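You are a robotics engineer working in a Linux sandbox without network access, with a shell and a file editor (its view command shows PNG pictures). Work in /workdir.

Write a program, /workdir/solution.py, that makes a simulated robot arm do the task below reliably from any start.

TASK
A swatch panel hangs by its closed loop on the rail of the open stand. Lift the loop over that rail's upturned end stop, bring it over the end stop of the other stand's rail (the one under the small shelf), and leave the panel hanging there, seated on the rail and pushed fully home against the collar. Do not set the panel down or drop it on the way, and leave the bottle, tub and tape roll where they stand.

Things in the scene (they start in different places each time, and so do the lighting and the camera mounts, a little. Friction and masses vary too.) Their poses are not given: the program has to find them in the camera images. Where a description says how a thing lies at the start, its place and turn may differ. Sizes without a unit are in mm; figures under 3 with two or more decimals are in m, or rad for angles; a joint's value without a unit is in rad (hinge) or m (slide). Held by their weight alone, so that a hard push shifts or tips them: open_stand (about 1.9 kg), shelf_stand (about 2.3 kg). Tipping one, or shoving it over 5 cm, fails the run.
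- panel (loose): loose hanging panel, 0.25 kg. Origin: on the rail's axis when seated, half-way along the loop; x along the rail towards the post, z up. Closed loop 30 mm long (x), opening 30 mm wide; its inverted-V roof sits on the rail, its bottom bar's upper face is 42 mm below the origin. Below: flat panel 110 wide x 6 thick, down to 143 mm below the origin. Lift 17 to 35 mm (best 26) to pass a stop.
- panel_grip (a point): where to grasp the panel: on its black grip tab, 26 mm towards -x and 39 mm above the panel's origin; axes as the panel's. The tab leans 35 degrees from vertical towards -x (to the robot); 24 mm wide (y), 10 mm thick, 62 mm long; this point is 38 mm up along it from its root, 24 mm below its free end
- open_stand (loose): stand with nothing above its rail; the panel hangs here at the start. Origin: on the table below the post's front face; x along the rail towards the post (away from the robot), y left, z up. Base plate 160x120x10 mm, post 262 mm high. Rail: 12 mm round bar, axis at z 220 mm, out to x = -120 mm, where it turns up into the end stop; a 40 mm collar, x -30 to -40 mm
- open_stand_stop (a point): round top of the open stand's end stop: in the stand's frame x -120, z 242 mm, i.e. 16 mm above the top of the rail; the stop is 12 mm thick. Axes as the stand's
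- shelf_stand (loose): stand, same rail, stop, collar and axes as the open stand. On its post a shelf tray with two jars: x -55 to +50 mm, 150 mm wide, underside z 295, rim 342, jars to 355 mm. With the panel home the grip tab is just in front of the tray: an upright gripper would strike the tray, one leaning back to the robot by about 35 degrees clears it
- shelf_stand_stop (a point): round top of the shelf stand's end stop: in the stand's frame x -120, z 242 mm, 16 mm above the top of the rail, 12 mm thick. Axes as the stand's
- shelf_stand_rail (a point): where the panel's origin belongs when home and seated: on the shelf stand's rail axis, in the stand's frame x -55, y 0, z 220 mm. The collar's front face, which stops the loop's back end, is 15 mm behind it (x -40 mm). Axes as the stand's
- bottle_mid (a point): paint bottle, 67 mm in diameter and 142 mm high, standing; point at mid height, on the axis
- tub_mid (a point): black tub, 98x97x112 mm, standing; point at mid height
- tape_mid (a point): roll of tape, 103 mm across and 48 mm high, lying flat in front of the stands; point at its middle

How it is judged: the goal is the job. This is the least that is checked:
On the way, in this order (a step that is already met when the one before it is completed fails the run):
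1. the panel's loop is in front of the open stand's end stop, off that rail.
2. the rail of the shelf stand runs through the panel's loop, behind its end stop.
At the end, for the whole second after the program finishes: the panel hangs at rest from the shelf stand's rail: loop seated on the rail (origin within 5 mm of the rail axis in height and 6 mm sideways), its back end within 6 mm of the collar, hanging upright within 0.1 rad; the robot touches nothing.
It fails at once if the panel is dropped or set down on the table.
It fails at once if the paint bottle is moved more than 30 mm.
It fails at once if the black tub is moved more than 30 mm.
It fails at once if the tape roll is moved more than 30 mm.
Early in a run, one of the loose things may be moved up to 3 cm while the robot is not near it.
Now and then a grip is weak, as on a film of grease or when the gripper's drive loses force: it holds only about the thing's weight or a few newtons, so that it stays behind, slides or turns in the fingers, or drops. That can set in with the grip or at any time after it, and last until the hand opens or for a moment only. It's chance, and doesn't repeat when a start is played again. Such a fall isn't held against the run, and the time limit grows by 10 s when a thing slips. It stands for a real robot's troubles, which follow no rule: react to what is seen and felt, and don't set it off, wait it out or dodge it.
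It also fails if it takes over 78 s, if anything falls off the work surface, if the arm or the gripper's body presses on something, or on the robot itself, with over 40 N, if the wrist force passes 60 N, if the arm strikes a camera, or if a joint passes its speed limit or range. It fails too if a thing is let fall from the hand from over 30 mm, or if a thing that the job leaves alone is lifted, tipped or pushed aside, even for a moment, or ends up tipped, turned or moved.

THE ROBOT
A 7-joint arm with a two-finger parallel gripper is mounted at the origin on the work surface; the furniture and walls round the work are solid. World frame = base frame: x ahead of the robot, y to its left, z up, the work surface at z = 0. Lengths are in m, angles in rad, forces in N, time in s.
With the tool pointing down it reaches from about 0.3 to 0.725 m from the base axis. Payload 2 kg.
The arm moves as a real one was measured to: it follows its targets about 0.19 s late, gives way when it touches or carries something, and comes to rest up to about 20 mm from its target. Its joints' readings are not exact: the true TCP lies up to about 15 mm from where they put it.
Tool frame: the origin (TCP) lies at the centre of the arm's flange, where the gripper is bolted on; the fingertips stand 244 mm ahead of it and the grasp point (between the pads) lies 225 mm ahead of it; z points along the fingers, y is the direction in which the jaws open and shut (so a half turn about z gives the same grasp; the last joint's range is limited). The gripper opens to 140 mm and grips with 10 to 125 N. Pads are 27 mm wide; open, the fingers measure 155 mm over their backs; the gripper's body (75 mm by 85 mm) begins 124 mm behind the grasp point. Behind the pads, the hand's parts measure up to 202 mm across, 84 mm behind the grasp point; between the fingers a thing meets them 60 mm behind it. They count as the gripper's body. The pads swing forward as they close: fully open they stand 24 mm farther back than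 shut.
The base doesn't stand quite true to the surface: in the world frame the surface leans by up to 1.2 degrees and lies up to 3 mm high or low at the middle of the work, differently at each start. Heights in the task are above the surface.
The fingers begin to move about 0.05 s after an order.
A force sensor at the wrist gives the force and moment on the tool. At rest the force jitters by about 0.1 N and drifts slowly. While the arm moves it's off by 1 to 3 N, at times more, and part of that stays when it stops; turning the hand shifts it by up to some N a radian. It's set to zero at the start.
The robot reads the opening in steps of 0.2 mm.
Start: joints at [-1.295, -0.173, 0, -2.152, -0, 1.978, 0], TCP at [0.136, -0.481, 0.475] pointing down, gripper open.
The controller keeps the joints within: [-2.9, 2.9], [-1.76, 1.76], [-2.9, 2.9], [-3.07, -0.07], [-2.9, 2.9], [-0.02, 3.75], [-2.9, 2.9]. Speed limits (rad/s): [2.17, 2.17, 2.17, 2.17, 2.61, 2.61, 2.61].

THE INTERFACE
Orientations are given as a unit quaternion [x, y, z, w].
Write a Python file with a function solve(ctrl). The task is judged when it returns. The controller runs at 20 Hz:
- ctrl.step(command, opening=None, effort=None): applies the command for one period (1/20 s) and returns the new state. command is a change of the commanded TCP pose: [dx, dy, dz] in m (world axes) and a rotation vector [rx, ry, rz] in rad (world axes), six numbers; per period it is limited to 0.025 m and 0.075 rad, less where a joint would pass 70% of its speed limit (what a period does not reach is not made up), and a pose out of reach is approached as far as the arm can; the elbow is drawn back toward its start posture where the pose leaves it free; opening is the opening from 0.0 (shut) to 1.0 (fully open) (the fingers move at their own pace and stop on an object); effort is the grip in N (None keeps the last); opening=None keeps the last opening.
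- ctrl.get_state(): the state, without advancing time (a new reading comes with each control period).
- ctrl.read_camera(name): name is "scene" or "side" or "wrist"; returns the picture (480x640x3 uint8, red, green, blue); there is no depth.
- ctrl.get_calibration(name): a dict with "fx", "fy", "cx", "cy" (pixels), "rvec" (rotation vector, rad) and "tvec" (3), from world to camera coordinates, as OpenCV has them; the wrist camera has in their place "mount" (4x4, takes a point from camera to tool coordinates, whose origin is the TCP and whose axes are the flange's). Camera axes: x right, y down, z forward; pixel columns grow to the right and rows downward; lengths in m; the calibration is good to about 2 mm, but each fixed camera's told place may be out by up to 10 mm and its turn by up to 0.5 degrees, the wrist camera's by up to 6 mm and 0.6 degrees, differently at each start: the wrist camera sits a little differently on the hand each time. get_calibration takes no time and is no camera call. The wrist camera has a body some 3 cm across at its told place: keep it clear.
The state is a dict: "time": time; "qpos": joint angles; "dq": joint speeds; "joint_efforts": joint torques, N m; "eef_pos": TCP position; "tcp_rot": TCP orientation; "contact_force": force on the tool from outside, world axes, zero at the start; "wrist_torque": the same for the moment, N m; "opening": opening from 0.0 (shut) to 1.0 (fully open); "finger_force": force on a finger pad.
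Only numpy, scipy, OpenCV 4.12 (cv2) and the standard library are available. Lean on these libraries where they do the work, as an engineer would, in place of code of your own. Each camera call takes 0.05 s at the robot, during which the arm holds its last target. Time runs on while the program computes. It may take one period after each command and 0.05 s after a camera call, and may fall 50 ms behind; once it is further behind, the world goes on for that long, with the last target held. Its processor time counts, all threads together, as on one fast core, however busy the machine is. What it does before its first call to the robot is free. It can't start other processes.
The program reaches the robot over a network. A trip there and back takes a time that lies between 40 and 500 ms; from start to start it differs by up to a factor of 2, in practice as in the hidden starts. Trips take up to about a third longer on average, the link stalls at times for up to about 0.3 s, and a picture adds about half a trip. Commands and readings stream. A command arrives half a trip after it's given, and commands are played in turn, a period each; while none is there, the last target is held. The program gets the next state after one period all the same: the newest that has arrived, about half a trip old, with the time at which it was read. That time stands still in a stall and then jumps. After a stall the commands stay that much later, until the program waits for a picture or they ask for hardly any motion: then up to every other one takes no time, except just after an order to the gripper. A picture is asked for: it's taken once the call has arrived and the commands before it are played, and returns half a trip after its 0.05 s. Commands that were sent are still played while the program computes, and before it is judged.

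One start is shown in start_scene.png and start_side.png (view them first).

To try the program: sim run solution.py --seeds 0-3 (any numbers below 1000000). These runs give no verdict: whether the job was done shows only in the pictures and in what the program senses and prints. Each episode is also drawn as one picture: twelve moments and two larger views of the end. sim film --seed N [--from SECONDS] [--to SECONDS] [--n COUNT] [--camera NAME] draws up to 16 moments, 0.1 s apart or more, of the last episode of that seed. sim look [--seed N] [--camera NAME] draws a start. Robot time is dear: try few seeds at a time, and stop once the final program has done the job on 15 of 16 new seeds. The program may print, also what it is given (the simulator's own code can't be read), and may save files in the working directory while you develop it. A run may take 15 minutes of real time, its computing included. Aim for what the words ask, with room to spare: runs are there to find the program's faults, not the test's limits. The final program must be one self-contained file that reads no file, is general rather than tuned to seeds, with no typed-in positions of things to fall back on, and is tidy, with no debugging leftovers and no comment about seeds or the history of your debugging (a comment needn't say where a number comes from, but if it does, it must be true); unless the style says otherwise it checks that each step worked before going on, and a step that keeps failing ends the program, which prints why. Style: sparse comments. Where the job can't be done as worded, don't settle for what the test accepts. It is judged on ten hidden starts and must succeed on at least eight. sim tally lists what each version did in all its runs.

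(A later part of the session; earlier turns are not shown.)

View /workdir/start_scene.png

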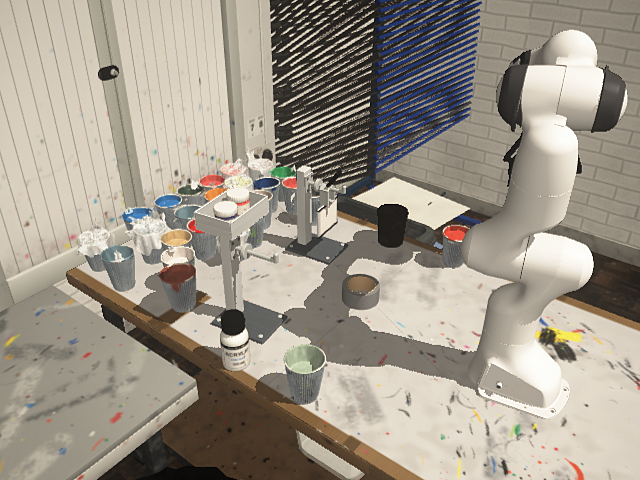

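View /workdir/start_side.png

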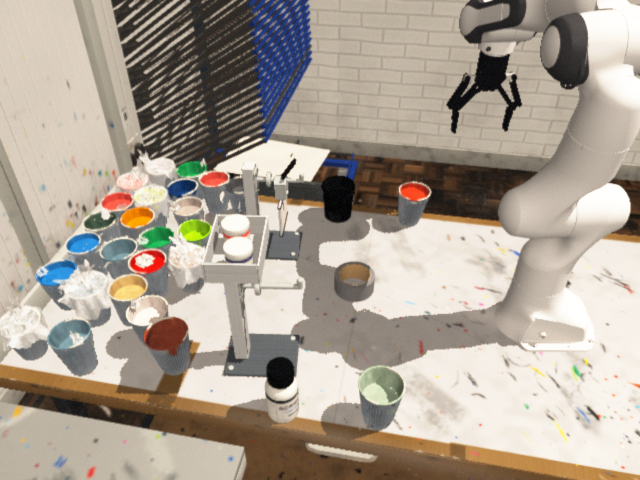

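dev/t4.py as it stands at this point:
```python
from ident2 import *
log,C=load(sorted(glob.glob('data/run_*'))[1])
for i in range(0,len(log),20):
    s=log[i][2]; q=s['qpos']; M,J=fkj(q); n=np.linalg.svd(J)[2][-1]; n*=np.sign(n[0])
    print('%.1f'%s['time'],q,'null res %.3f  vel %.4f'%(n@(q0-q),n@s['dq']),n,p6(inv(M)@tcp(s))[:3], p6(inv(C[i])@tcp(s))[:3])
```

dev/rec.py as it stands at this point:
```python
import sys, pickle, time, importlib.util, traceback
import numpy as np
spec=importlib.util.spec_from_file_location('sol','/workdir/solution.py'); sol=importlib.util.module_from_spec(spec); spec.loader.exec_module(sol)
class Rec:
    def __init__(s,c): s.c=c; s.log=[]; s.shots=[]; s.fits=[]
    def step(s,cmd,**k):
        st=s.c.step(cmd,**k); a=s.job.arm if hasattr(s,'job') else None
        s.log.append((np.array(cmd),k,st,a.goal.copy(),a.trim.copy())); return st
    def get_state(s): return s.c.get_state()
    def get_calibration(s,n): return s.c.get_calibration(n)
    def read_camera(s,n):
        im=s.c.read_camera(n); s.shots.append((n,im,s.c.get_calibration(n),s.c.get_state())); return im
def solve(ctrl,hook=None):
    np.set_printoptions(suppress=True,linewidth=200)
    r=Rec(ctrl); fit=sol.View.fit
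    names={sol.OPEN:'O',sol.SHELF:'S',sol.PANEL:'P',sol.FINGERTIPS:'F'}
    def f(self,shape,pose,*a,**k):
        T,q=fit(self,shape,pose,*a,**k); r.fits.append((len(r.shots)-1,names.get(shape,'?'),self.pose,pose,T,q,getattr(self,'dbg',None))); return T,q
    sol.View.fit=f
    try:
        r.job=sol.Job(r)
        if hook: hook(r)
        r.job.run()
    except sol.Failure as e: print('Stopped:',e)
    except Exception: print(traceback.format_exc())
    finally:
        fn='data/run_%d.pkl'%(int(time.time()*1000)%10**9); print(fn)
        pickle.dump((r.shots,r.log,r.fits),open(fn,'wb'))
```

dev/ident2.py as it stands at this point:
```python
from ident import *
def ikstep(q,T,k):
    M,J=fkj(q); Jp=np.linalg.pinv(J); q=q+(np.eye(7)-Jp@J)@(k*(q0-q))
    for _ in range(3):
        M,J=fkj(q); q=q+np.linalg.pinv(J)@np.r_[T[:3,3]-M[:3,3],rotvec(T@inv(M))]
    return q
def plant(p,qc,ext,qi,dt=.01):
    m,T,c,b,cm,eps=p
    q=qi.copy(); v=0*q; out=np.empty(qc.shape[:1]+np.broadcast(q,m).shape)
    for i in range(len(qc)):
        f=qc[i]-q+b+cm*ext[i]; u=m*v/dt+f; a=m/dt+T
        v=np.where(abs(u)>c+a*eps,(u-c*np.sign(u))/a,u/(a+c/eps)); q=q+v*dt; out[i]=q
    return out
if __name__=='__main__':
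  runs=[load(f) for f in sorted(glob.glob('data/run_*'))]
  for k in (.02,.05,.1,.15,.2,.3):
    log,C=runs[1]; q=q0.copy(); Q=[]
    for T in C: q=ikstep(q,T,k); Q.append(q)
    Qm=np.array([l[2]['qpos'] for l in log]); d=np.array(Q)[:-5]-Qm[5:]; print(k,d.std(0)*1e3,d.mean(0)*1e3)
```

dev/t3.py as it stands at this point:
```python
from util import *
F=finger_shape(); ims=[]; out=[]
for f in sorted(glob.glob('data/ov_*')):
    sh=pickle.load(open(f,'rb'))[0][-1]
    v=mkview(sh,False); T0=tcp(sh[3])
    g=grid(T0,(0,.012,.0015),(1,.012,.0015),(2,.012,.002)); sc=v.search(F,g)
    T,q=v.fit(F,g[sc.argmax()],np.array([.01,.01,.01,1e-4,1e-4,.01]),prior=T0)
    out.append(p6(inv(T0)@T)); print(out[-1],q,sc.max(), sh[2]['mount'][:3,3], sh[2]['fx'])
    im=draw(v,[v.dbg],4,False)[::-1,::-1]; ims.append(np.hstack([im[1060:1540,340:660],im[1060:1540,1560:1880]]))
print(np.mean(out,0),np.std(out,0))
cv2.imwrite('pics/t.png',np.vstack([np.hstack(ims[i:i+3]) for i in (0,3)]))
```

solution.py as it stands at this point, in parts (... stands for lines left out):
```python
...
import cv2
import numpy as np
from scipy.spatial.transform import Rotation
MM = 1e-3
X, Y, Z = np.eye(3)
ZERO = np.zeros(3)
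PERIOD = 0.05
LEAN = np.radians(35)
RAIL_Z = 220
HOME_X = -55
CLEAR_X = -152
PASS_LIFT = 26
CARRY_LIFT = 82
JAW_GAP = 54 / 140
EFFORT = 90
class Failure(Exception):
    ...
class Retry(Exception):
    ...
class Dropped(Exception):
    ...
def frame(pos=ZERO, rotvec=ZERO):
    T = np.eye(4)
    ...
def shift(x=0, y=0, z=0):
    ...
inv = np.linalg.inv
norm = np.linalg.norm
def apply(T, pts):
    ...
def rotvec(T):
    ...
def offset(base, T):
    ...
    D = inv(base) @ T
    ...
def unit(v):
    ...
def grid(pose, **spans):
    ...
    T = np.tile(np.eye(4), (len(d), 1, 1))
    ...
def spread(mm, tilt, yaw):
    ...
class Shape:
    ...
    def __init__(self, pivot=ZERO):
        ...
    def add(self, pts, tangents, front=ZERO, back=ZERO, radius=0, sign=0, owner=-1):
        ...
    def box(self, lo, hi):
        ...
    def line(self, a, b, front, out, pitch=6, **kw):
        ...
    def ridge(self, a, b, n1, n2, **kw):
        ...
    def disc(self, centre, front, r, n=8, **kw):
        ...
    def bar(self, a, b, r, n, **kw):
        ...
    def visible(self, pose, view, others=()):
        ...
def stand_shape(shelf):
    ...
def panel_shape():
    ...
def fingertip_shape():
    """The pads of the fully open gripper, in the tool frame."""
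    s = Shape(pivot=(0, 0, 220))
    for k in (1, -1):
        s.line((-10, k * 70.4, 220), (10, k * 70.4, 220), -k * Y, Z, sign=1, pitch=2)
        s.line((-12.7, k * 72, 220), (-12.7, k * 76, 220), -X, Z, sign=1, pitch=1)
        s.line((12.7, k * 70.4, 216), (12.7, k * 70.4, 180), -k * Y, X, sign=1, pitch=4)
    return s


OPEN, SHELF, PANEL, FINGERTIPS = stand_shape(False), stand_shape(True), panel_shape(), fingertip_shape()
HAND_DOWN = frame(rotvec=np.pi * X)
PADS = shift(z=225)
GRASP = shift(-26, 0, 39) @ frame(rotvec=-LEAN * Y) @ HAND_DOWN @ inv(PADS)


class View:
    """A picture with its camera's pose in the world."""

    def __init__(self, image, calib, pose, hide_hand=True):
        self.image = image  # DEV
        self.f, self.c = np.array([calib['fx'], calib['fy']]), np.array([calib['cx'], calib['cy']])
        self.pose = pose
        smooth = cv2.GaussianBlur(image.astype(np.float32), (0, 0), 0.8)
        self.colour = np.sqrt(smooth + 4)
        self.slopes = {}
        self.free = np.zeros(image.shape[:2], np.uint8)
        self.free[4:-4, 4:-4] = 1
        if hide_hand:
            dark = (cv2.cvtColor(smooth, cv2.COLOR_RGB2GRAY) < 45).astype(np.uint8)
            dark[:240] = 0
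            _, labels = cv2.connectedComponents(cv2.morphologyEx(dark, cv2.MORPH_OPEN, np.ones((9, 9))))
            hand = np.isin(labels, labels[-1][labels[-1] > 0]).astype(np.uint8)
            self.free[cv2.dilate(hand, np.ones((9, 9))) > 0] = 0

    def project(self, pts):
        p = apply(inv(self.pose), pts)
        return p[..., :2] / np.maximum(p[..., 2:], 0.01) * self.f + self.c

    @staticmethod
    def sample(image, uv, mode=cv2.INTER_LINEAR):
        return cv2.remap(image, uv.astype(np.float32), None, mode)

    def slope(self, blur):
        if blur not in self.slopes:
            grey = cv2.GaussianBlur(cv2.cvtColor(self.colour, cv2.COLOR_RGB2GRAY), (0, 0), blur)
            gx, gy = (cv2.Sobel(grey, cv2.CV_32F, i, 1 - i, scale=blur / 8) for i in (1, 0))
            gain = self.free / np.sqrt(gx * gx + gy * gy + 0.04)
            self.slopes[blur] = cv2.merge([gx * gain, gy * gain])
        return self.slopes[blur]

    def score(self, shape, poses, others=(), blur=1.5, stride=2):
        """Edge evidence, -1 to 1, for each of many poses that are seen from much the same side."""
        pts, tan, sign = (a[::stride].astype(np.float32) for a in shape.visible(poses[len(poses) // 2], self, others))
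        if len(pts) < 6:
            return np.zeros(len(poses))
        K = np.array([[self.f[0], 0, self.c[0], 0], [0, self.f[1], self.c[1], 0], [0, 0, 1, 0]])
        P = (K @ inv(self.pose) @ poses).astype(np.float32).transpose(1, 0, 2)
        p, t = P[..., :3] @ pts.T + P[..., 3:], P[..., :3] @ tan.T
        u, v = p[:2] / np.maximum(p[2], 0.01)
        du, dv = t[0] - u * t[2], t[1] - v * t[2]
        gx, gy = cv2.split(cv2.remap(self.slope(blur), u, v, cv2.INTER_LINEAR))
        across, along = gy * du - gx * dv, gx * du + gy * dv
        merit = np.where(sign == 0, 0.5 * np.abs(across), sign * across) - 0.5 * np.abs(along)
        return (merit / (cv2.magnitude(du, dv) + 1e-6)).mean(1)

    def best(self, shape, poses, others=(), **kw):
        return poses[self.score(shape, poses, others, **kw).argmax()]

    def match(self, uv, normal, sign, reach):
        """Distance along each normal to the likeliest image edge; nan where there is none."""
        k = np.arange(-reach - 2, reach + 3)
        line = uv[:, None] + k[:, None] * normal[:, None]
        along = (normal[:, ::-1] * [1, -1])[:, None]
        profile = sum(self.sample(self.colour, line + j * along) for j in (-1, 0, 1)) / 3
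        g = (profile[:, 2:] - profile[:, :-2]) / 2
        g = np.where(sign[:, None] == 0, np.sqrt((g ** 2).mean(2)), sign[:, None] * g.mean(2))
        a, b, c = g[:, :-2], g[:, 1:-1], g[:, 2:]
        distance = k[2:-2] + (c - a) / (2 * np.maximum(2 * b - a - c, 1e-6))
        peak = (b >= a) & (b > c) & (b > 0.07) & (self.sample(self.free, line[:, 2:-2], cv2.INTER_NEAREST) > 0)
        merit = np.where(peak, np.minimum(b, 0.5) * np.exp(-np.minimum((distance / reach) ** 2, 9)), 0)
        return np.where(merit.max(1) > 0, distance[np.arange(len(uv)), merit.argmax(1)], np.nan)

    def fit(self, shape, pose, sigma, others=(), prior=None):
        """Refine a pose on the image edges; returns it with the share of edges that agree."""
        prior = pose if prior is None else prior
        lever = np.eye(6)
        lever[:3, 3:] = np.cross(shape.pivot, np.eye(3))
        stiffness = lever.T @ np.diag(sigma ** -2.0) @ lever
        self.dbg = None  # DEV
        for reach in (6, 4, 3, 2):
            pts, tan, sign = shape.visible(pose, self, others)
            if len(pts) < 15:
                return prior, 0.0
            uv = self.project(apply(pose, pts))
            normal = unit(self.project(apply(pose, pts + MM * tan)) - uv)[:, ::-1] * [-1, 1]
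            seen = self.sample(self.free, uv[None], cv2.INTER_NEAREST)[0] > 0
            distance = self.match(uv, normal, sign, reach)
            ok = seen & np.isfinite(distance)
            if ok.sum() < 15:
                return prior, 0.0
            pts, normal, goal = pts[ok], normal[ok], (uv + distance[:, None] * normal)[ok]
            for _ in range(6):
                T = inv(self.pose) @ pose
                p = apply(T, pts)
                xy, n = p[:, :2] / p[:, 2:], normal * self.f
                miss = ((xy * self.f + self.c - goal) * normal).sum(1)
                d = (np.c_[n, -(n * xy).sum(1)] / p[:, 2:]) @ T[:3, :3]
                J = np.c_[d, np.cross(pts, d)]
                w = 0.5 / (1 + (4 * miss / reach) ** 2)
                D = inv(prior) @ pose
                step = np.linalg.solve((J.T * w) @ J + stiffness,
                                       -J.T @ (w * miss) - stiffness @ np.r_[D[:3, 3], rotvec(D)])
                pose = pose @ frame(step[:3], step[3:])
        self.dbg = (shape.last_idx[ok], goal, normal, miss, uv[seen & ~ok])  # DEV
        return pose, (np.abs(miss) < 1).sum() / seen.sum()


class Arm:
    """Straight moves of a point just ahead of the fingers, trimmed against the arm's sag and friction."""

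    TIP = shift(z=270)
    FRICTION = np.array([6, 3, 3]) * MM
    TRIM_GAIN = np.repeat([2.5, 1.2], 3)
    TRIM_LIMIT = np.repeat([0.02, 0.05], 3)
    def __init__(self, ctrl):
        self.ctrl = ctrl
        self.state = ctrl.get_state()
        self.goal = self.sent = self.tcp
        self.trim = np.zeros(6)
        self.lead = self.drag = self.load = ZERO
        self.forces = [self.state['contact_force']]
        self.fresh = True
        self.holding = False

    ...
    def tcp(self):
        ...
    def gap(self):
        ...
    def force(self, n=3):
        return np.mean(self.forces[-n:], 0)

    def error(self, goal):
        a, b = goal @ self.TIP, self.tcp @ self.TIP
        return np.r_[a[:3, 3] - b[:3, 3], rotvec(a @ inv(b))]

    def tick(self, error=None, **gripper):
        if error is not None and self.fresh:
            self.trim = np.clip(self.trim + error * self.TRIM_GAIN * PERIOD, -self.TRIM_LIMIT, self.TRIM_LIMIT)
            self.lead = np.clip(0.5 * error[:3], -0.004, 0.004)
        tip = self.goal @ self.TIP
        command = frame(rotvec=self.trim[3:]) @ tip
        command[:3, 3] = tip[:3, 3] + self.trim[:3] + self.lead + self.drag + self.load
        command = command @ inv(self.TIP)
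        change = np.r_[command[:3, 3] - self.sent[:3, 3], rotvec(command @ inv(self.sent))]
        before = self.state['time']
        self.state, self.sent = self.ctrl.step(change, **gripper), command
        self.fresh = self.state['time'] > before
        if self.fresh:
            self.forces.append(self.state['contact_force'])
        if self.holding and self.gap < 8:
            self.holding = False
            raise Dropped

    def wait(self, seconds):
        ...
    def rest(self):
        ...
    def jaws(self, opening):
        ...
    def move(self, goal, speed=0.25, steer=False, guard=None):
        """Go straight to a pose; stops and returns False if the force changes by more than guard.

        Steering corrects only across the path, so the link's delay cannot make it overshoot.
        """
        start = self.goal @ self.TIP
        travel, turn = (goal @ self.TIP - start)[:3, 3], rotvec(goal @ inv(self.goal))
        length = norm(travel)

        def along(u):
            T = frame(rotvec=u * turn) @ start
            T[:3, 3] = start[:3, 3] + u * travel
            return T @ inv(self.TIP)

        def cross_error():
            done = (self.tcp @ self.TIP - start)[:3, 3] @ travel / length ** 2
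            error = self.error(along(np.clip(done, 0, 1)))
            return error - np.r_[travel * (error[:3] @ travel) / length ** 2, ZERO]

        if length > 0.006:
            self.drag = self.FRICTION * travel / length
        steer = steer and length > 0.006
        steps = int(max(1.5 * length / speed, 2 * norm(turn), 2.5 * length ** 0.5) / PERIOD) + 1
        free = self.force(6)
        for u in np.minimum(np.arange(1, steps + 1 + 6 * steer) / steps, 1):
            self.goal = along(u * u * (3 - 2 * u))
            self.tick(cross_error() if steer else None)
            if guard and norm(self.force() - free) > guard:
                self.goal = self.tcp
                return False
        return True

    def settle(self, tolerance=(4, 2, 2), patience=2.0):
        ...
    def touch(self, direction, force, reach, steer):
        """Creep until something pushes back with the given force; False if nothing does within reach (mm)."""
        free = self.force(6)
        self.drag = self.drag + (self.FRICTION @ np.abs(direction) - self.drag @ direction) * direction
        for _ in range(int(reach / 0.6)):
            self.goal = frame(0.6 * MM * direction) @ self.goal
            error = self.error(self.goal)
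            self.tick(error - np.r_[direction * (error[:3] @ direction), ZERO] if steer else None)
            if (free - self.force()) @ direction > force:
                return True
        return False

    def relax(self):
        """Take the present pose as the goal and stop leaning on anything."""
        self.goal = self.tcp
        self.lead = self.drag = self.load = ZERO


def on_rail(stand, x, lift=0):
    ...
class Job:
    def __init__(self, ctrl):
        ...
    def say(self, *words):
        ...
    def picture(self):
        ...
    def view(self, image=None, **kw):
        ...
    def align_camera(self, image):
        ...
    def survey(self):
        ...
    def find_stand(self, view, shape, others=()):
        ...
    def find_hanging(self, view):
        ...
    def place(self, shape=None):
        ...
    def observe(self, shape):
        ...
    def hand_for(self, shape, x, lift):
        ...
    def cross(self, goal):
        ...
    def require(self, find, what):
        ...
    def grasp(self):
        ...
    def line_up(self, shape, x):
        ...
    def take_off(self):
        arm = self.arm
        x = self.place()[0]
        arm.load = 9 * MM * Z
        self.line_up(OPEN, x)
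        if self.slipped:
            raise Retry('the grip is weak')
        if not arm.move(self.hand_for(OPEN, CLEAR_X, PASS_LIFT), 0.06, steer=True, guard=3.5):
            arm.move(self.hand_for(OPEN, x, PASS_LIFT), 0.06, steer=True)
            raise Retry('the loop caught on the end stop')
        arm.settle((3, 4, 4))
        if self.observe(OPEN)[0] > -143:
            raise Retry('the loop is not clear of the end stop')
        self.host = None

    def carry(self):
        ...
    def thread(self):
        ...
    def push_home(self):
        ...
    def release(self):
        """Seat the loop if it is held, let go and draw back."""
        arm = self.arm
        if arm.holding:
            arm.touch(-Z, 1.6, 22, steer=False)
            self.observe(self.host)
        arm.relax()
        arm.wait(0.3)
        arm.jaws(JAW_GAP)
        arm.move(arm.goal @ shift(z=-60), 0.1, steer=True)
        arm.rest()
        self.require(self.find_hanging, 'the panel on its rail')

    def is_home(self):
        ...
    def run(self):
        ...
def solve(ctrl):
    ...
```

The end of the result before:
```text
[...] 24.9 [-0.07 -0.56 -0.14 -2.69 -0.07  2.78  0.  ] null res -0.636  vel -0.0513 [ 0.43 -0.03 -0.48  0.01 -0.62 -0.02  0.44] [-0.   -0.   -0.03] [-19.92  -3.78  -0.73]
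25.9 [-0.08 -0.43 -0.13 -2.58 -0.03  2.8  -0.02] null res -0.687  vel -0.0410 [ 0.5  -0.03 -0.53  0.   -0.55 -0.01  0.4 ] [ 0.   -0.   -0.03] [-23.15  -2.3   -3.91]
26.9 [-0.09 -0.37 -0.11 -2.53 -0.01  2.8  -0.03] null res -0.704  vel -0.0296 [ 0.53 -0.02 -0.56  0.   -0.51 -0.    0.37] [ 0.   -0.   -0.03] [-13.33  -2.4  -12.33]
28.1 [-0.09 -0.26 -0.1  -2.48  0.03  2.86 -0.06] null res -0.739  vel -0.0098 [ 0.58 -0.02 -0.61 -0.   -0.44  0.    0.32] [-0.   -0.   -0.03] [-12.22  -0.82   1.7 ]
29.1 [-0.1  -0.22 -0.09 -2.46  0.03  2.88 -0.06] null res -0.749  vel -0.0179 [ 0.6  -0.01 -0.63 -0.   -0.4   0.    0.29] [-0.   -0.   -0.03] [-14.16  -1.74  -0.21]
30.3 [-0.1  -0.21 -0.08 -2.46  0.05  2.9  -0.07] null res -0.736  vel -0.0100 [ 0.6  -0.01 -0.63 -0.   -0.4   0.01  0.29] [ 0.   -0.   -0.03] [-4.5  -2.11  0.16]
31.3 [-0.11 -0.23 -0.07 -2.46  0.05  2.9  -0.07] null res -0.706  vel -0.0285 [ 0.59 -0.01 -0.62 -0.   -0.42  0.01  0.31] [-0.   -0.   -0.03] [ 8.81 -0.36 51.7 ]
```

```bash
cd /workdir; sed -i 's/@(k\*(q0-q))/@(k*(q0-q)*np.eye(7)[2])/; s/(.02,.05,.1,.15,.2,.3)/(.015,.02,.025,.03,.04,.05)/' dev/ident2.py; python3 dev/ident2.py
```

```text
0.015 [ 90.98  56.82  95.96  24.96 168.63  43.69 111.44] [-199.12  -39.85  190.78   19.63  277.13  -24.78 -205.97]
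0.02 [ 87.09  47.51  89.45  24.46 143.15  39.    93.25] [-146.59  -30.47  138.55   16.8   205.97  -16.06 -154.9 ]
0.025 [ 82.83  41.    82.58  24.36 122.41  34.91  79.07] [-107.86  -23.91   99.66   15.25  150.25  -11.3  -114.98]
0.03 [ 78.45  36.69  75.88  24.42 106.87  31.49  69.29] [-78.9  -19.06  70.47  14.46 106.58  -8.8  -83.75]
0.04 [72.39 32.57 66.99 24.67 91.35 27.   62.57] [-39.89 -12.29  31.23  13.96  44.89  -7.09 -39.67]
0.05 [71.88 31.69 66.69 24.89 92.04 25.4  67.59] [-15.92  -7.72   7.34  14.01   5.35  -7.03 -11.42]
```

```bash
cd /workdir; cat > dev/t4.py <<'E'
from ident2 import *
A=[];b=[]
for f in sorted(glob.glob('data/run_*')):
  log,C=load(f); t=np.array([l[2]['time'] for l in log])
  for i in range(100,len(log),3):
    s=log[i][2]; q=s['qpos']; dt=np.diff(t[i-14:i+1])
    if dt.min()<.02 or dt.max()>.08 or np.linalg.norm(C[i][:3,3]-C[i-12][:3,3])>.01: continue
    M,J=fkj(q); n=np.linalg.svd(J)[2][-1]; n*=np.sign(n[0])
    A.append(n*(q0-q)); b.append(n@s['dq'])
A=np.array(A);b=np.array(b); x=np.linalg.lstsq(A,b,rcond=None)[0]; print(len(b),x,b.std(),(b-A@x).std())
x=np.linalg.lstsq(A[:,2:3],b,rcond=None)[0]; print(x,(b-A[:,2:3]@x).std())
E
python3 dev/t4.py
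```

```text
279 [-0.    0.91  0.43  0.72  1.23  2.8   0.03] 0.07069098093700925 0.011555908713548111
[0.41] 0.04603402330450545
```

```bash
cd /workdir; sed -i 's/np.eye(7)\[2\]/np.array([0,1,1,1,1,1,0])/; s/(.015,.02,.025,.03,.04,.05)/(.03,.04,.05,.06,.08,.1)/; s/d=np.array(Q)\[:-5\]-Qm\[5:\]/d=(np.array(Q)[:-5]-Qm[5:])[80:]/' dev/ident2.py; python3 dev/ident2.py
```

```text
0.03 [35.3  36.03 37.4  22.48 52.96 23.19 52.85] [  3.69   2.48  -9.97  14.8  -23.4    1.84  10.44]
0.04 [56.11 37.25 59.88 22.43 83.46 23.77 74.16] [ 10.88   5.29 -17.5   14.87 -39.09   1.82  21.58]
0.05 [ 71.85  38.23  76.    22.37 105.19  24.22  89.33] [ 14.15   6.84 -20.97  14.97 -46.6    1.69  26.9 ]
0.06 [ 83.19  38.98  87.28  22.31 120.63  24.53 100.18] [ 15.82   7.81 -22.78  15.05 -50.56   1.54  29.72]
0.08 [ 98.1   40.03 101.63  22.23 140.69  24.87 114.45] [ 17.19   8.95 -24.32  15.17 -54.05   1.3   32.21]
0.1 [107.34  40.71 110.2   22.19 152.99  25.04 123.36] [ 17.5    9.62 -24.74  15.25 -55.19   1.12  33.03]
```

```bash
cd /workdir; sed -i 's/(.03,.04,.05,.06,.08,.1)/(.015,.02,.025)/' dev/ident2.py; python3 dev/ident2.py
cat > dev/ident3.py <<'E'
from ident2 import *
K=float(sys.argv[1]); data=[]
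for f in sorted(glob.glob('data/run_*')):
    log,C=load(f); q=q0.copy(); Q=[]
    for T in C: q=ikstep(q,T,K); Q.append(q)
    Q=np.array(Q); Qm=np.array([l[2]['qpos'] for l in log]); t=np.array([l[2]['time'] for l in log])
    tc=t.copy()
    for i in range(1,len(t)): tc[i]=max(t[i],tc[i-1]+.045)
    ext=[]
    for l in log:
        M,J=fkj(l[2]['qpos']); F=np.array([0,0,-2.6])*(l[2]['finger_force']>5); ext.append(J.T@np.r_[F,np.cross(M[:3,2]*.33,F)])
    ext=np.array(ext); tt=np.arange(0,t[-1]-6,.01)
    data.append((tt,tc,t,Q,Qm,ext))
def res(x):
    p=[x[:7],x[7:14],x[14:21],x[21:28],x[28:35],np.full(7,x[35])]; out=[]
    for tt,tc,t,Q,Qm,ext in data:
        qc=np.array([np.interp(tt-x[36],tc,Q[:,j]) for j in range(7)]).T; e=ext[np.clip(np.searchsorted(t,tt),0,len(t)-1)]
        o=plant(p,qc,e,Qm[0]); ok=(t>4)&(t<tt[-1])
        out.append((np.array([np.interp(t[ok],tt,o[:,j]) for j in range(7)]).T-Qm[ok]))
    return np.vstack(out)
x=np.r_[np.full(7,.008),np.full(7,.17),np.array([3.7,6.3,2.7,6.7,7.4,10,18])*1e-3,np.zeros(7),np.full(7,.008),.004,.08]
sc=np.r_[np.full(7,.003),np.full(7,.03),np.full(7,.002),np.full(7,.003),np.full(7,.004),.002,.02]; x0=x.copy()
for it in range(6):
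    r=res(x); J=np.zeros(r.shape+(37,))
    for g in range(5):
        d=np.zeros(37); d[7*g:7*g+7]=sc[7*g]*.05; dr=(res(x+d)-r)/.05
        for j in range(7): J[:,j,7*g+j]=dr[:,j]
    for g in (35,36): d=np.zeros(37); d[g]=sc[g]*.05; J[:,:,g]=(res(x+d)-r)/.05
    J=J.reshape(-1,37); rr=r.ravel(); w=1/(1+(rr/.003)**2)/.003**2/30
    x=x-sc*np.linalg.solve((J.T*w)@J+np.eye(37),J.T@(w*rr)+(x-x0)/sc); x[:7]=np.maximum(x[:7],1e-4); x[35]=max(x[35],3e-4)
    print(np.median(abs(r),0)*1e3)
print(x[:35].reshape(5,7)*1e3,x[35:]*1e3); np.save('data/plant.npy',x)
E
```

```text
0.015 [54.31 36.41 54.25 22.16 67.89 25.3  46.05] [-40.71  -8.92  35.98  15.42  58.12  -0.32 -47.52]
0.02 [33.37 35.22 31.98 22.39 38.4  23.41 34.34] [-16.13  -3.39  10.61  14.95  15.38   1.17 -17.1 ]
0.025 [27.44 35.44 27.44 22.47 37.43 23.04 40.81] [-3.46  0.13 -2.52 14.81 -8.76  1.68  0.06]
```

```bash
cd /workdir; time python3 dev/ident3.py 0.025
```

```text
[20.93 13.8  19.57 10.39 24.37  9.37 22.88]
[18.53 11.96 18.42  7.64 22.1   7.61 22.78]
[18.17 10.56 17.95  6.18 21.17  6.65 22.57]
[17.47 10.16 17.65  5.38 21.45  6.19 22.26]
[17.03  9.88 17.27  4.86 21.06  5.91 21.93]
[16.76  9.28 16.93  4.66 20.49  5.89 21.66]
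[[  8.12   7.74   7.73   9.11   7.8    8.49   7.25]
 [139.64 206.32 154.85 220.92 163.97 164.35 160.61]
 [  5.06  11.75   3.51  11.51  11.56  17.47  20.03]
 [  6.54   5.06  -4.53  -4.83   3.57   5.14  -0.28]
 [  8.     2.27   5.88   4.23   6.74   7.62   8.  ]] [ 1.13 93.51]

real	0m29.109s
user	0m31.581s
sys	0m0.377s
```

```bash
cd /workdir; cp solution.py dev/v2.py; python3 - <<'E'
s=open('solution.py').read()
def rep(a,b,n=1):
    global s
    assert s.count(a)>=1,a
    s=s.replace(a,b)
rep('''    FRICTION = np.array([6, 3, 3]) * MM
    TRIM_GAIN = np.repeat([2.5, 1.2], 3)
''','''    LINKS = [frame(rotvec=np.radians(twist) * X) @ shift(a, 0, d) for a, d, twist in (
        (0, 333, 0), (0, 0, -90), (0, 316, 90), (82.5, 0, 90), (-82.5, 384, -90), (0, 0, 90), (88, 0, 90))]
    DEAD_BAND = np.array([4, 7, 3, 7, 7.5, 10, 18]) * 1e-3
    TRIM_GAIN = np.repeat([2.0, 1.0], 3)
''')
rep('''        self.lead = self.drag = self.load = ZERO
        self.forces''','''        self.lead = self.load = ZERO
        self.sense = np.zeros(7)
        self.last_tip = self.goal @ self.TIP
        self.forces''')
rep('''    def tick(self''','''    def friction(self, tip):
        """Offset of the target that makes up for each joint's dead band, given the way it turns."""
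        T, columns = np.eye(4), []
        for link, q in zip(self.LINKS, self.state['qpos']):
            T = T @ link @ frame(rotvec=q * Z)
            columns.append(np.r_[np.cross(T[:3, 2], tip[:3, 3] - T[:3, 3]), T[:3, 2]])
        J = np.array(columns).T
        swivel = self.state['dq'] * PERIOD
        motion = np.r_[(tip - self.last_tip)[:3, 3], rotvec(tip @ inv(self.last_tip))]
        self.sense = np.clip(self.sense + (swivel + np.linalg.pinv(J) @ (motion - J @ swivel)) / 0.002, -1, 1)
        self.last_tip = tip
        return J @ (self.DEAD_BAND * self.sense)

    def tick(self''')
rep('''        command = frame(rotvec=self.trim[3:]) @ tip
        command[:3, 3] = tip[:3, 3] + self.trim[:3] + self.lead + self.drag + self.load
''','''        extra = self.trim + self.friction(tip)
        command = frame(rotvec=extra[3:]) @ tip
        command[:3, 3] = tip[:3, 3] + extra[:3] + self.lead + self.load
''')
rep('''        if length > 0.006:
            self.drag = self.FRICTION * travel / length
''','')
rep('''        self.drag = self.drag + (self.FRICTION @ np.abs(direction) - self.drag @ direction) * direction
        for _ in range(int(reach / 0.6)):
            self.goal = frame(0.6 * MM * direction) @ self.goal
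''','''        for _ in range(int(reach / 0.5)):
            self.goal = frame(0.5 * MM * direction) @ self.goal
''')
rep('''            if (free - self.force()) @ direction > force:
                return True
''','''            if (free - self.force(2)) @ direction > force:
                self.goal = frame(-4 * MM * direction) @ self.goal
                self.last_tip, self.sense = self.goal @ self.TIP, np.zeros(7)
                return True
''')
rep('''        self.lead = self.drag = self.load = ZERO
''','''        self.last_tip, self.sense = self.goal @ self.TIP, np.zeros(7)
        self.lead = self.load = ZERO
''')
rep("arm.load = 9 * MM * Z","arm.load = 7 * MM * Z")
rep('''        if arm.holding:
            arm.touch(-Z''','''        if arm.holding:
            arm.wait(0.3)
            arm.touch(-Z''')
open('solution.py','w').write(s)
E
sim run dev/rec.py --seeds 0,3 | grep -v 'stand [TF]'; python3 dev/plot.py - 9 35
```

View /workdir/pics/t2.png

```text
seed 0: ran (45.16 s, 0.83 s of it while the program computed)
  peaks (forces smoothed over 0.04 s; joint_speed as a share of its limit): {'wrist_N': 3.98, 'joint_speed': 0.34}
  printed:
      4.3 s tips [ 2.7 -2.4 -2.5 -0.  -0.  -0.3] 0.89
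      4.3 s panel [-66.5  -1.3   2.6   0.1  -0.2  -0. ] 0.88
      9.3 s panel [-64.6   0.3   1.4  -0.1   0.3  -0.2] 0.95
     11.0 s panel [-63.4   0.2   1.1  -0.    0.6  -0. ] 0.97
     12.7 s rel [-63.3   0.2   0.9  -0.    0.6  -0. ] held [ 0.7  1.5 -1.6  0.2 -0.3  0.2] stand d [-0.1 -0.2 -0.8 -0.  -0.   0.1] 0.93 0.85 [-2.2 -0.5 -1.4] 54.0 0
     13.4 s rel [-62.   -0.2   1.2  -0.4   0.3  -0.3] held [ 0.6 -0.2 -0.4 -0.3 -0.5 -0.3] stand d [-0.3  0.8  0.1  0.   0.1  0. ] 0.94 0.85 [-2.5 -0.5 -1.3] 23.7 9
     14.1 s the panel left the fingers
     17.3 s panel [-63.1   0.1   0.5   0.    0.9   0.1] 0.95
     19.1 s panel [-63.7   0.1   0.6   0.    0.7   0.1] 0.95
     21.1 s rel [-63.5   0.2   0.6   0.    0.8   0. ] held [ 0.8 -0.2 -1.6 -0.1  0.2 -0.1] stand d [-0.6  1.1 -1.1  0.1  0.   0.1] 0.95 0.83 [-2.4 -0.9 -1.6] 54.0 0
     21.8 s rel [-62.6   0.4   0.8  -0.2   0.8  -0.6] held [ 0.1 -0.4 -3.2 -0.3  0.4 -0.7] stand d [-0.4 -0.2 -0.4 -0.   0.   0. ] 0.96 0.81 [-2.7 -1.2 -1.1] 21.2 88
     24.3 s rel [-63.5  -1.5  25.6  -0.2  -0.   -0.3] held [-0.1 -0.3 -3.2 -0.4  0.4 -0.7] stand d [ 0.1  0.4  0.  -0.   0.   0. ] 0.95 0.88 [-2.2 -1.  -3.8] 21.2 88
     29.2 s rel [-156.2   -1.1   22.4   -0.     0.4    0. ] held [-0.2 -0.4 -3.  -0.3  0.4 -0.6] stand d [ 0.1 -0.6  1.5  0.1 -0.  -0. ] 0.96 0.92 [-2.1 -0.7 -4. ] 21.2 88
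     33.2 s rel [-174.4   27.4   81.1    0.9    0.3    0.4] held [-0.1 -0.4 -3.1 -0.3  0.4 -0.8] stand d [  0.6 -17.6   0.1  -0.   -0.   -0.2] 0.96 0.92 [-2.7 -1.5 -3.5] 21.2 88
     35.2 s rel [-152.6   -2.    26.6    0.3    0.2    0. ] held [-0.2 -0.4 -3.  -0.3  0.4 -0.7] stand d [ 0.7  1.6 -0.1 -0.  -0.1  0.1] 0.96 0.9 [-2.2 -1.3 -3.9] 21.2 88
     38.7 s rel [-68.1  -3.3   5.6   0.1   0.3  -0.1] held [ 0.4 -0.6 -3.6 -0.2  0.6 -0.6] stand d [ 0.3  2.4 -0.4  0.  -0.   0.1] 0.95 0.77 [-2.3 -1.3 -3.6] 21.2 88
     41.2 s rel [-56.1  -0.4   0.2   0.    0.1  -0.2] held [ 0.2 -0.3 -3.4 -0.3  0.5 -0.7] stand d [ 0.1  0.1 -0.2 -0.   0.   0. ] 0.93 0.83 [-3.2 -1.  -2.2] 21.2 88
     43.7 s panel [-56.8  -0.1   0.3   0.5   0.3   0.4] 0.94
     43.7 s the panel hangs at home
    data/run_217483179.pkl
seed 3: ran (36.18 s, 0.77 s of it while the program computed)
  peaks (forces smoothed over 0.04 s; joint_speed as a share of its limit): {'wrist_N': 4.12, 'joint_speed': 0.38}
  printed:
      4.3 s tips [-0.8 -0.9 -3.  -0.  -0.  -0.1] 0.96
      4.3 s panel [-87.2  -1.1  -3.9  -0.3   0.6  -0.2] 0.92
     10.4 s panel [-90.   -0.2   1.2   0.1   0.5   0.4] 0.94
     12.2 s panel [-89.   -0.4   0.7   0.1   0.8   0.2] 0.98
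     14.3 s rel [-89.6  -0.2   1.    0.1   0.7   0.3] held [-0.8  0.7  2.7 -0.2 -0.5  0.3] stand d [ 0.6  0.6  0.7 -0.1 -0.   0.1] 0.96 0.85 [-0.9  0.3 -0.6] 54.0 0
     15.1 s rel [-89.   -0.3   1.2   0.1   0.7   0.8] held [-0.2  0.8  1.9 -0.3 -0.4  0.9] stand d [-0.1 -0.2  0.  -0.  -0.   0.2] 0.94 0.86 [-0.8  0.1 -2.5] 21.7 88
     16.7 s rel [-91.2   2.2  25.3   0.    0.3   0.1] held [-0.3  0.8  1.9 -0.3 -0.4  0.9] stand d [ 0.1 -0.4 -0.1  0.1 -0.   0.1] 0.95 0.72 [-0.8 -0.2 -3.2] 21.7 88
     18.9 s rel [-152.4    3.9   25.7    0.3   -0.1    0. ] held [-0.2  0.7  1.8 -0.3 -0.3  0.9] stand d [-0.7 -1.6  0.2 -0.2  0.1 -0. ] 0.94 0.97 [-0.4 -0.  -3.5] 21.7 88
     23.4 s rel [-182.1   -9.1   83.8   -0.9   -0.6   -0.1] held [-0.1  0.8  1.8 -0.4 -0.3  1. ] stand d [ 1.4 -1.1  0.8  0.  -0.1 -0.1] 0.89 0.92 [-0.4  0.2 -3.3] 21.7 88
     26.1 s rel [-151.1   -2.1   26.9   -0.5   -0.1   -0.4] held [-0.5  0.8  2.1 -0.4 -0.4  0.9] stand d [-0.6  1.2 -0.2  0.1  0.1  0. ] 0.93 0.94 [-0.4  0.1 -3.4] 21.7 88
     29.7 s rel [-68.    0.3   6.7   0.    0.6   0.3] held [ 0.2  0.7  1.5 -0.3 -0.1  0.9] stand d [ 0.5  0.3 -1.9 -0.1 -0.   0.1] 0.92 0.87 [-0.3 -0.  -3.1] 21.7 88
     32.1 s rel [-57.2  -0.2   0.3  -0.3  -0.1  -0.1] held [ 0.1  0.7  1.6 -0.3 -0.2  0.9] stand d [-0.   0.1 -0.8 -0.   0.   0. ] 0.89 0.82 [-0.6  0.1 -1.4] 21.7 88
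     34.7 s panel [-58.4   0.2   0.9   0.2  -0.1   0.6] 0.93
     34.7 s the panel hangs at home
    data/run_217452741.pkl
seed 0 drawn, picture: /workdir/pics/film_20_0.png
seed 3 drawn, picture: /workdir/pics/film_20_3.png
2 run
```

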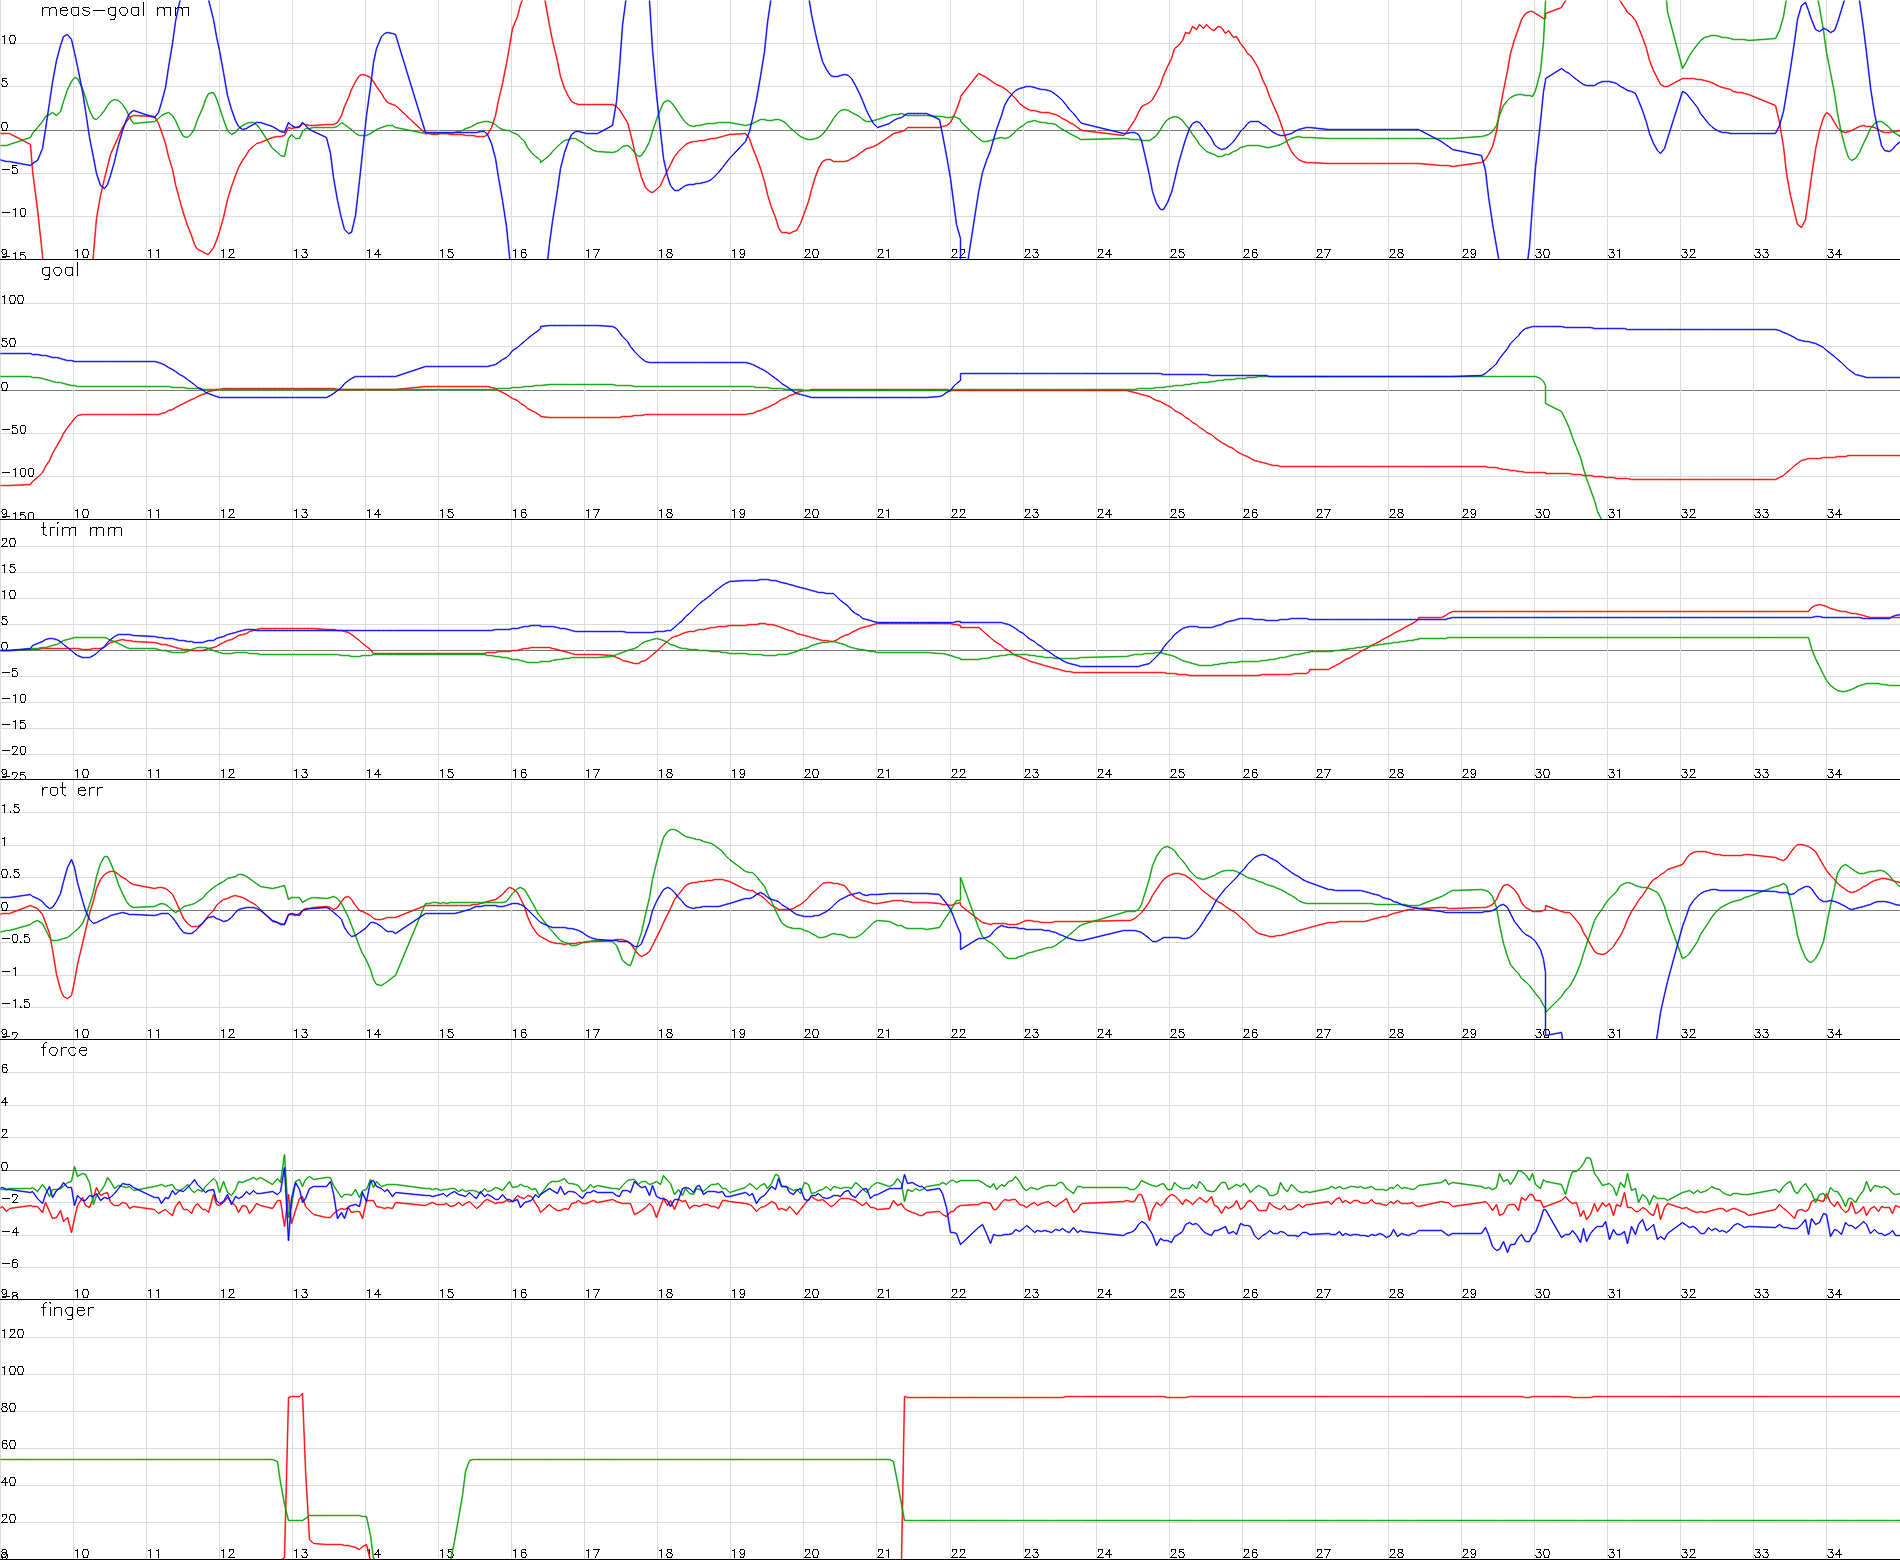

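```bash
cd /workdir; cat > dev/t4.py <<'E'
from ident2 import *
D=[]
for f in sorted(glob.glob('data/run_*')):
  log,C=load(f); t=np.array([l[2]['time'] for l in log])
  for i in range(90,len(log)):
    s=log[i][2]; q=s['qpos']; dt=np.diff(t[i-12:i+1])
    if dt.min()<.02 or dt.max()>.08 or abs(s['contact_force']-log[80][2]['contact_force'])[0]>1.2: continue
    M,J=fkj(q); T=C[i-3]; e=np.linalg.pinv(J)@np.r_[T[:3,3]-M[:3,3],rotvec(T@inv(M))]
    D.append(np.r_[e,s['dq'],s['finger_force']>5])
D=np.array(D); ims=[]
for j in range(7):
    im=np.full((450,470,3),255,np.uint8)
    for y in range(-50,51,10): cv2.line(im,(0,225-y*4),(470,225-y*4),(220,)*3 if y else (0,0,0))
    for x in range(-100,101,20): cv2.line(im,(235+x*2,0),(235+x*2,450),(220,)*3 if x else (0,0,0))
    for d in D: cv2.circle(im,(int(235+d[7+j]*2000),int(225-d[j]*4000)),1,(0,0,255) if d[-1] else (255,0,0),-1)
    cv2.putText(im,'q%d'%(j+1),(5,20),0,.7,(0,0,0)); ims.append(im)
    ok=(abs(D[:,7+j])>.008)&(abs(D[:,7+j])<.08); A=np.c_[np.sign(D[ok,7+j]),D[ok,7+j],np.ones(ok.sum()),D[ok,-1]]
    x=least_squares(lambda x:A@x-D[ok,j],np.zeros(4),loss='cauchy',f_scale=.002).x; print(j+1,x*1e3)
ims.append(ims[0]*0); cv2.imwrite('pics/t.png',np.vstack([np.hstack(ims[:4]),np.hstack(ims[4:])]))
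E
python3 dev/t4.py
```

View /workdir/pics/t.png

```text
1 [-6.57 84.97 -2.45 -0.22]
2 [ 17.69 157.62  -6.77  -6.44]
3 [-7.26 64.39  0.8   0.14]
4 [ 13.47 180.11   4.16   7.13]
5 [ 3.45 13.46  0.96 -0.02]
6 [20.59 88.54 -9.34  7.24]
7 [15.67 16.15 -2.48  2.45]
```

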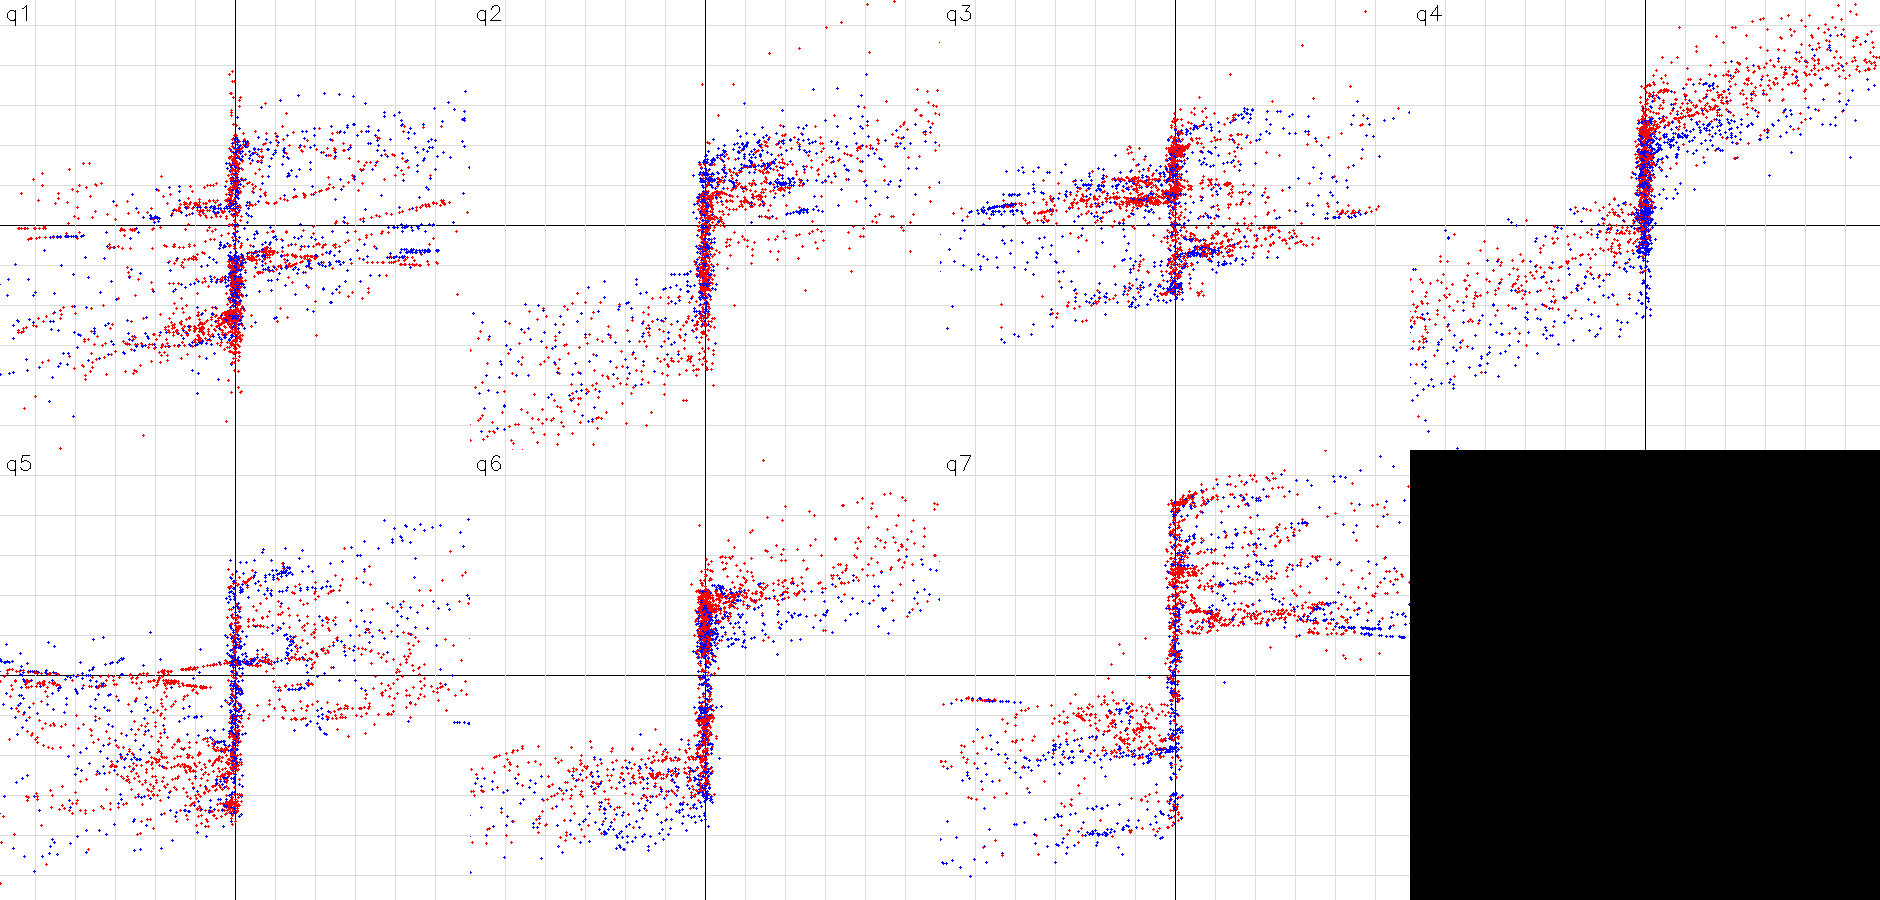

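```bash
cd /workdir; cat > dev/t4.py <<'E'
from ident2 import *
D=[]
for f in sorted(glob.glob('data/run_*')):
  log,C=load(f); t=np.array([l[2]['time'] for l in log])
  for i in range(70,len(log)-1):
    s=log[i][2]; q=s['qpos']; dt=np.diff(t[i-12:i+2])
    if dt.min()<.02 or dt.max()>.08 or abs(s['contact_force']-log[80][2]['contact_force'])[0]>1.5 or abs(s['dq']).max()>.35: continue
    M,J=fkj(q); E=[np.r_[T[:3,3]-M[:3,3],rotvec(T@inv(M))] for T in C[i-5:i+1]]
    F=np.array([0,0,-2.5])*(s['finger_force']>30)
    D.append((J,s['dq'],(log[i+1][2]['dq']-log[i-1][2]['dq'])/.1,np.array(E),J.T@np.r_[F,np.cross(M[:3,2]*.33,F)],M[:3,2]*.27))
J,dq,ddq,E,ext,lev=[np.array([d[k] for d in D]) for k in range(6)]
ok=(abs(dq)>.004).all(1); print(ok.sum(),len(ok))
J,dq,ddq,E,ext,lev=[a[ok] for a in (J,dq,ddq,E,ext,lev)]
def tip(e): return e[:,:3]+np.cross(e[:,3:],lev)
def model(x):
    Kq=np.exp(x[:7]); Kx=np.repeat(np.exp(x[7:9]),3); K=np.diag(Kq)+np.einsum('nij,i,nik->njk',J,Kx,J)
    tau=x[9:16]*np.sign(dq)+x[16:23]*dq+x[23:30]-ext+x[30:37]*ddq
    e=np.linalg.solve(K,tau[...,None])[...,0]+x[37]*dq
    return np.einsum('nij,nj->ni',J,e)
x0=np.r_[np.log([40,30,50,25,35,25,10,400,15]),np.full(7,.7),np.full(7,2.),np.zeros(7),np.full(7,.3),.05]
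sc=np.r_[np.full(9,.3),np.full(7,1),np.full(7,5.),np.full(7,1.),np.full(7,1.),.1]
for k in (3,4):
    y=E[:,k]
    def r(x): d=y-model(x); return np.r_[(np.c_[tip(d),d[:,3:]*.25]/.002).ravel(),(x-x0)/sc*2]
    x=least_squares(r,x0,loss='soft_l1').x; d=y-model(x)
    print(k,'sd',tip(y).std(0)*1e3,np.median(abs(tip(d)),0)*1480,np.degrees(np.median(abs(d[:,3:]),0))*1.48); print(np.exp(x[:9]),'\n',x[9:37].reshape(4,7),x[37])
E
python3 dev/t4.py
```

```text
223 2192
3 sd [13.3   5.83  6.6 ] [1.25 0.89 1.52] [0.11 0.12 0.07]
[ 41.25  33.85  39.35  27.05  39.96  22.36  10.4  381.13  13.47] 
 [[ 1.04  0.85  0.93  0.96  0.99  0.67  0.53]
 [ 5.29  7.29  2.17  5.94  2.38  0.14  0.93]
 [-0.66 -0.68  0.35  0.73  0.12  0.03 -0.04]
 [ 0.88  1.33  1.18  0.95  0.21 -0.11  0.06]] 0.07684789888243423
4 sd [14.17  6.44  7.13] [1.25 1.06 1.72] [0.13 0.14 0.09]
[ 43.2   35.95  37.45  37.92  37.66  21.82  10.64 346.67  15.23] 
 [[ 1.08  0.85  0.85  1.05  0.96  0.69  0.58]
 [ 7.47  9.11  3.25  8.83  3.84  0.37  1.34]
 [-0.63 -0.61  0.29  0.68  0.03  0.02 -0.03]
 [ 1.5   1.82  1.68  1.79  0.4  -0.06  0.14]] 0.08455418453870388
```

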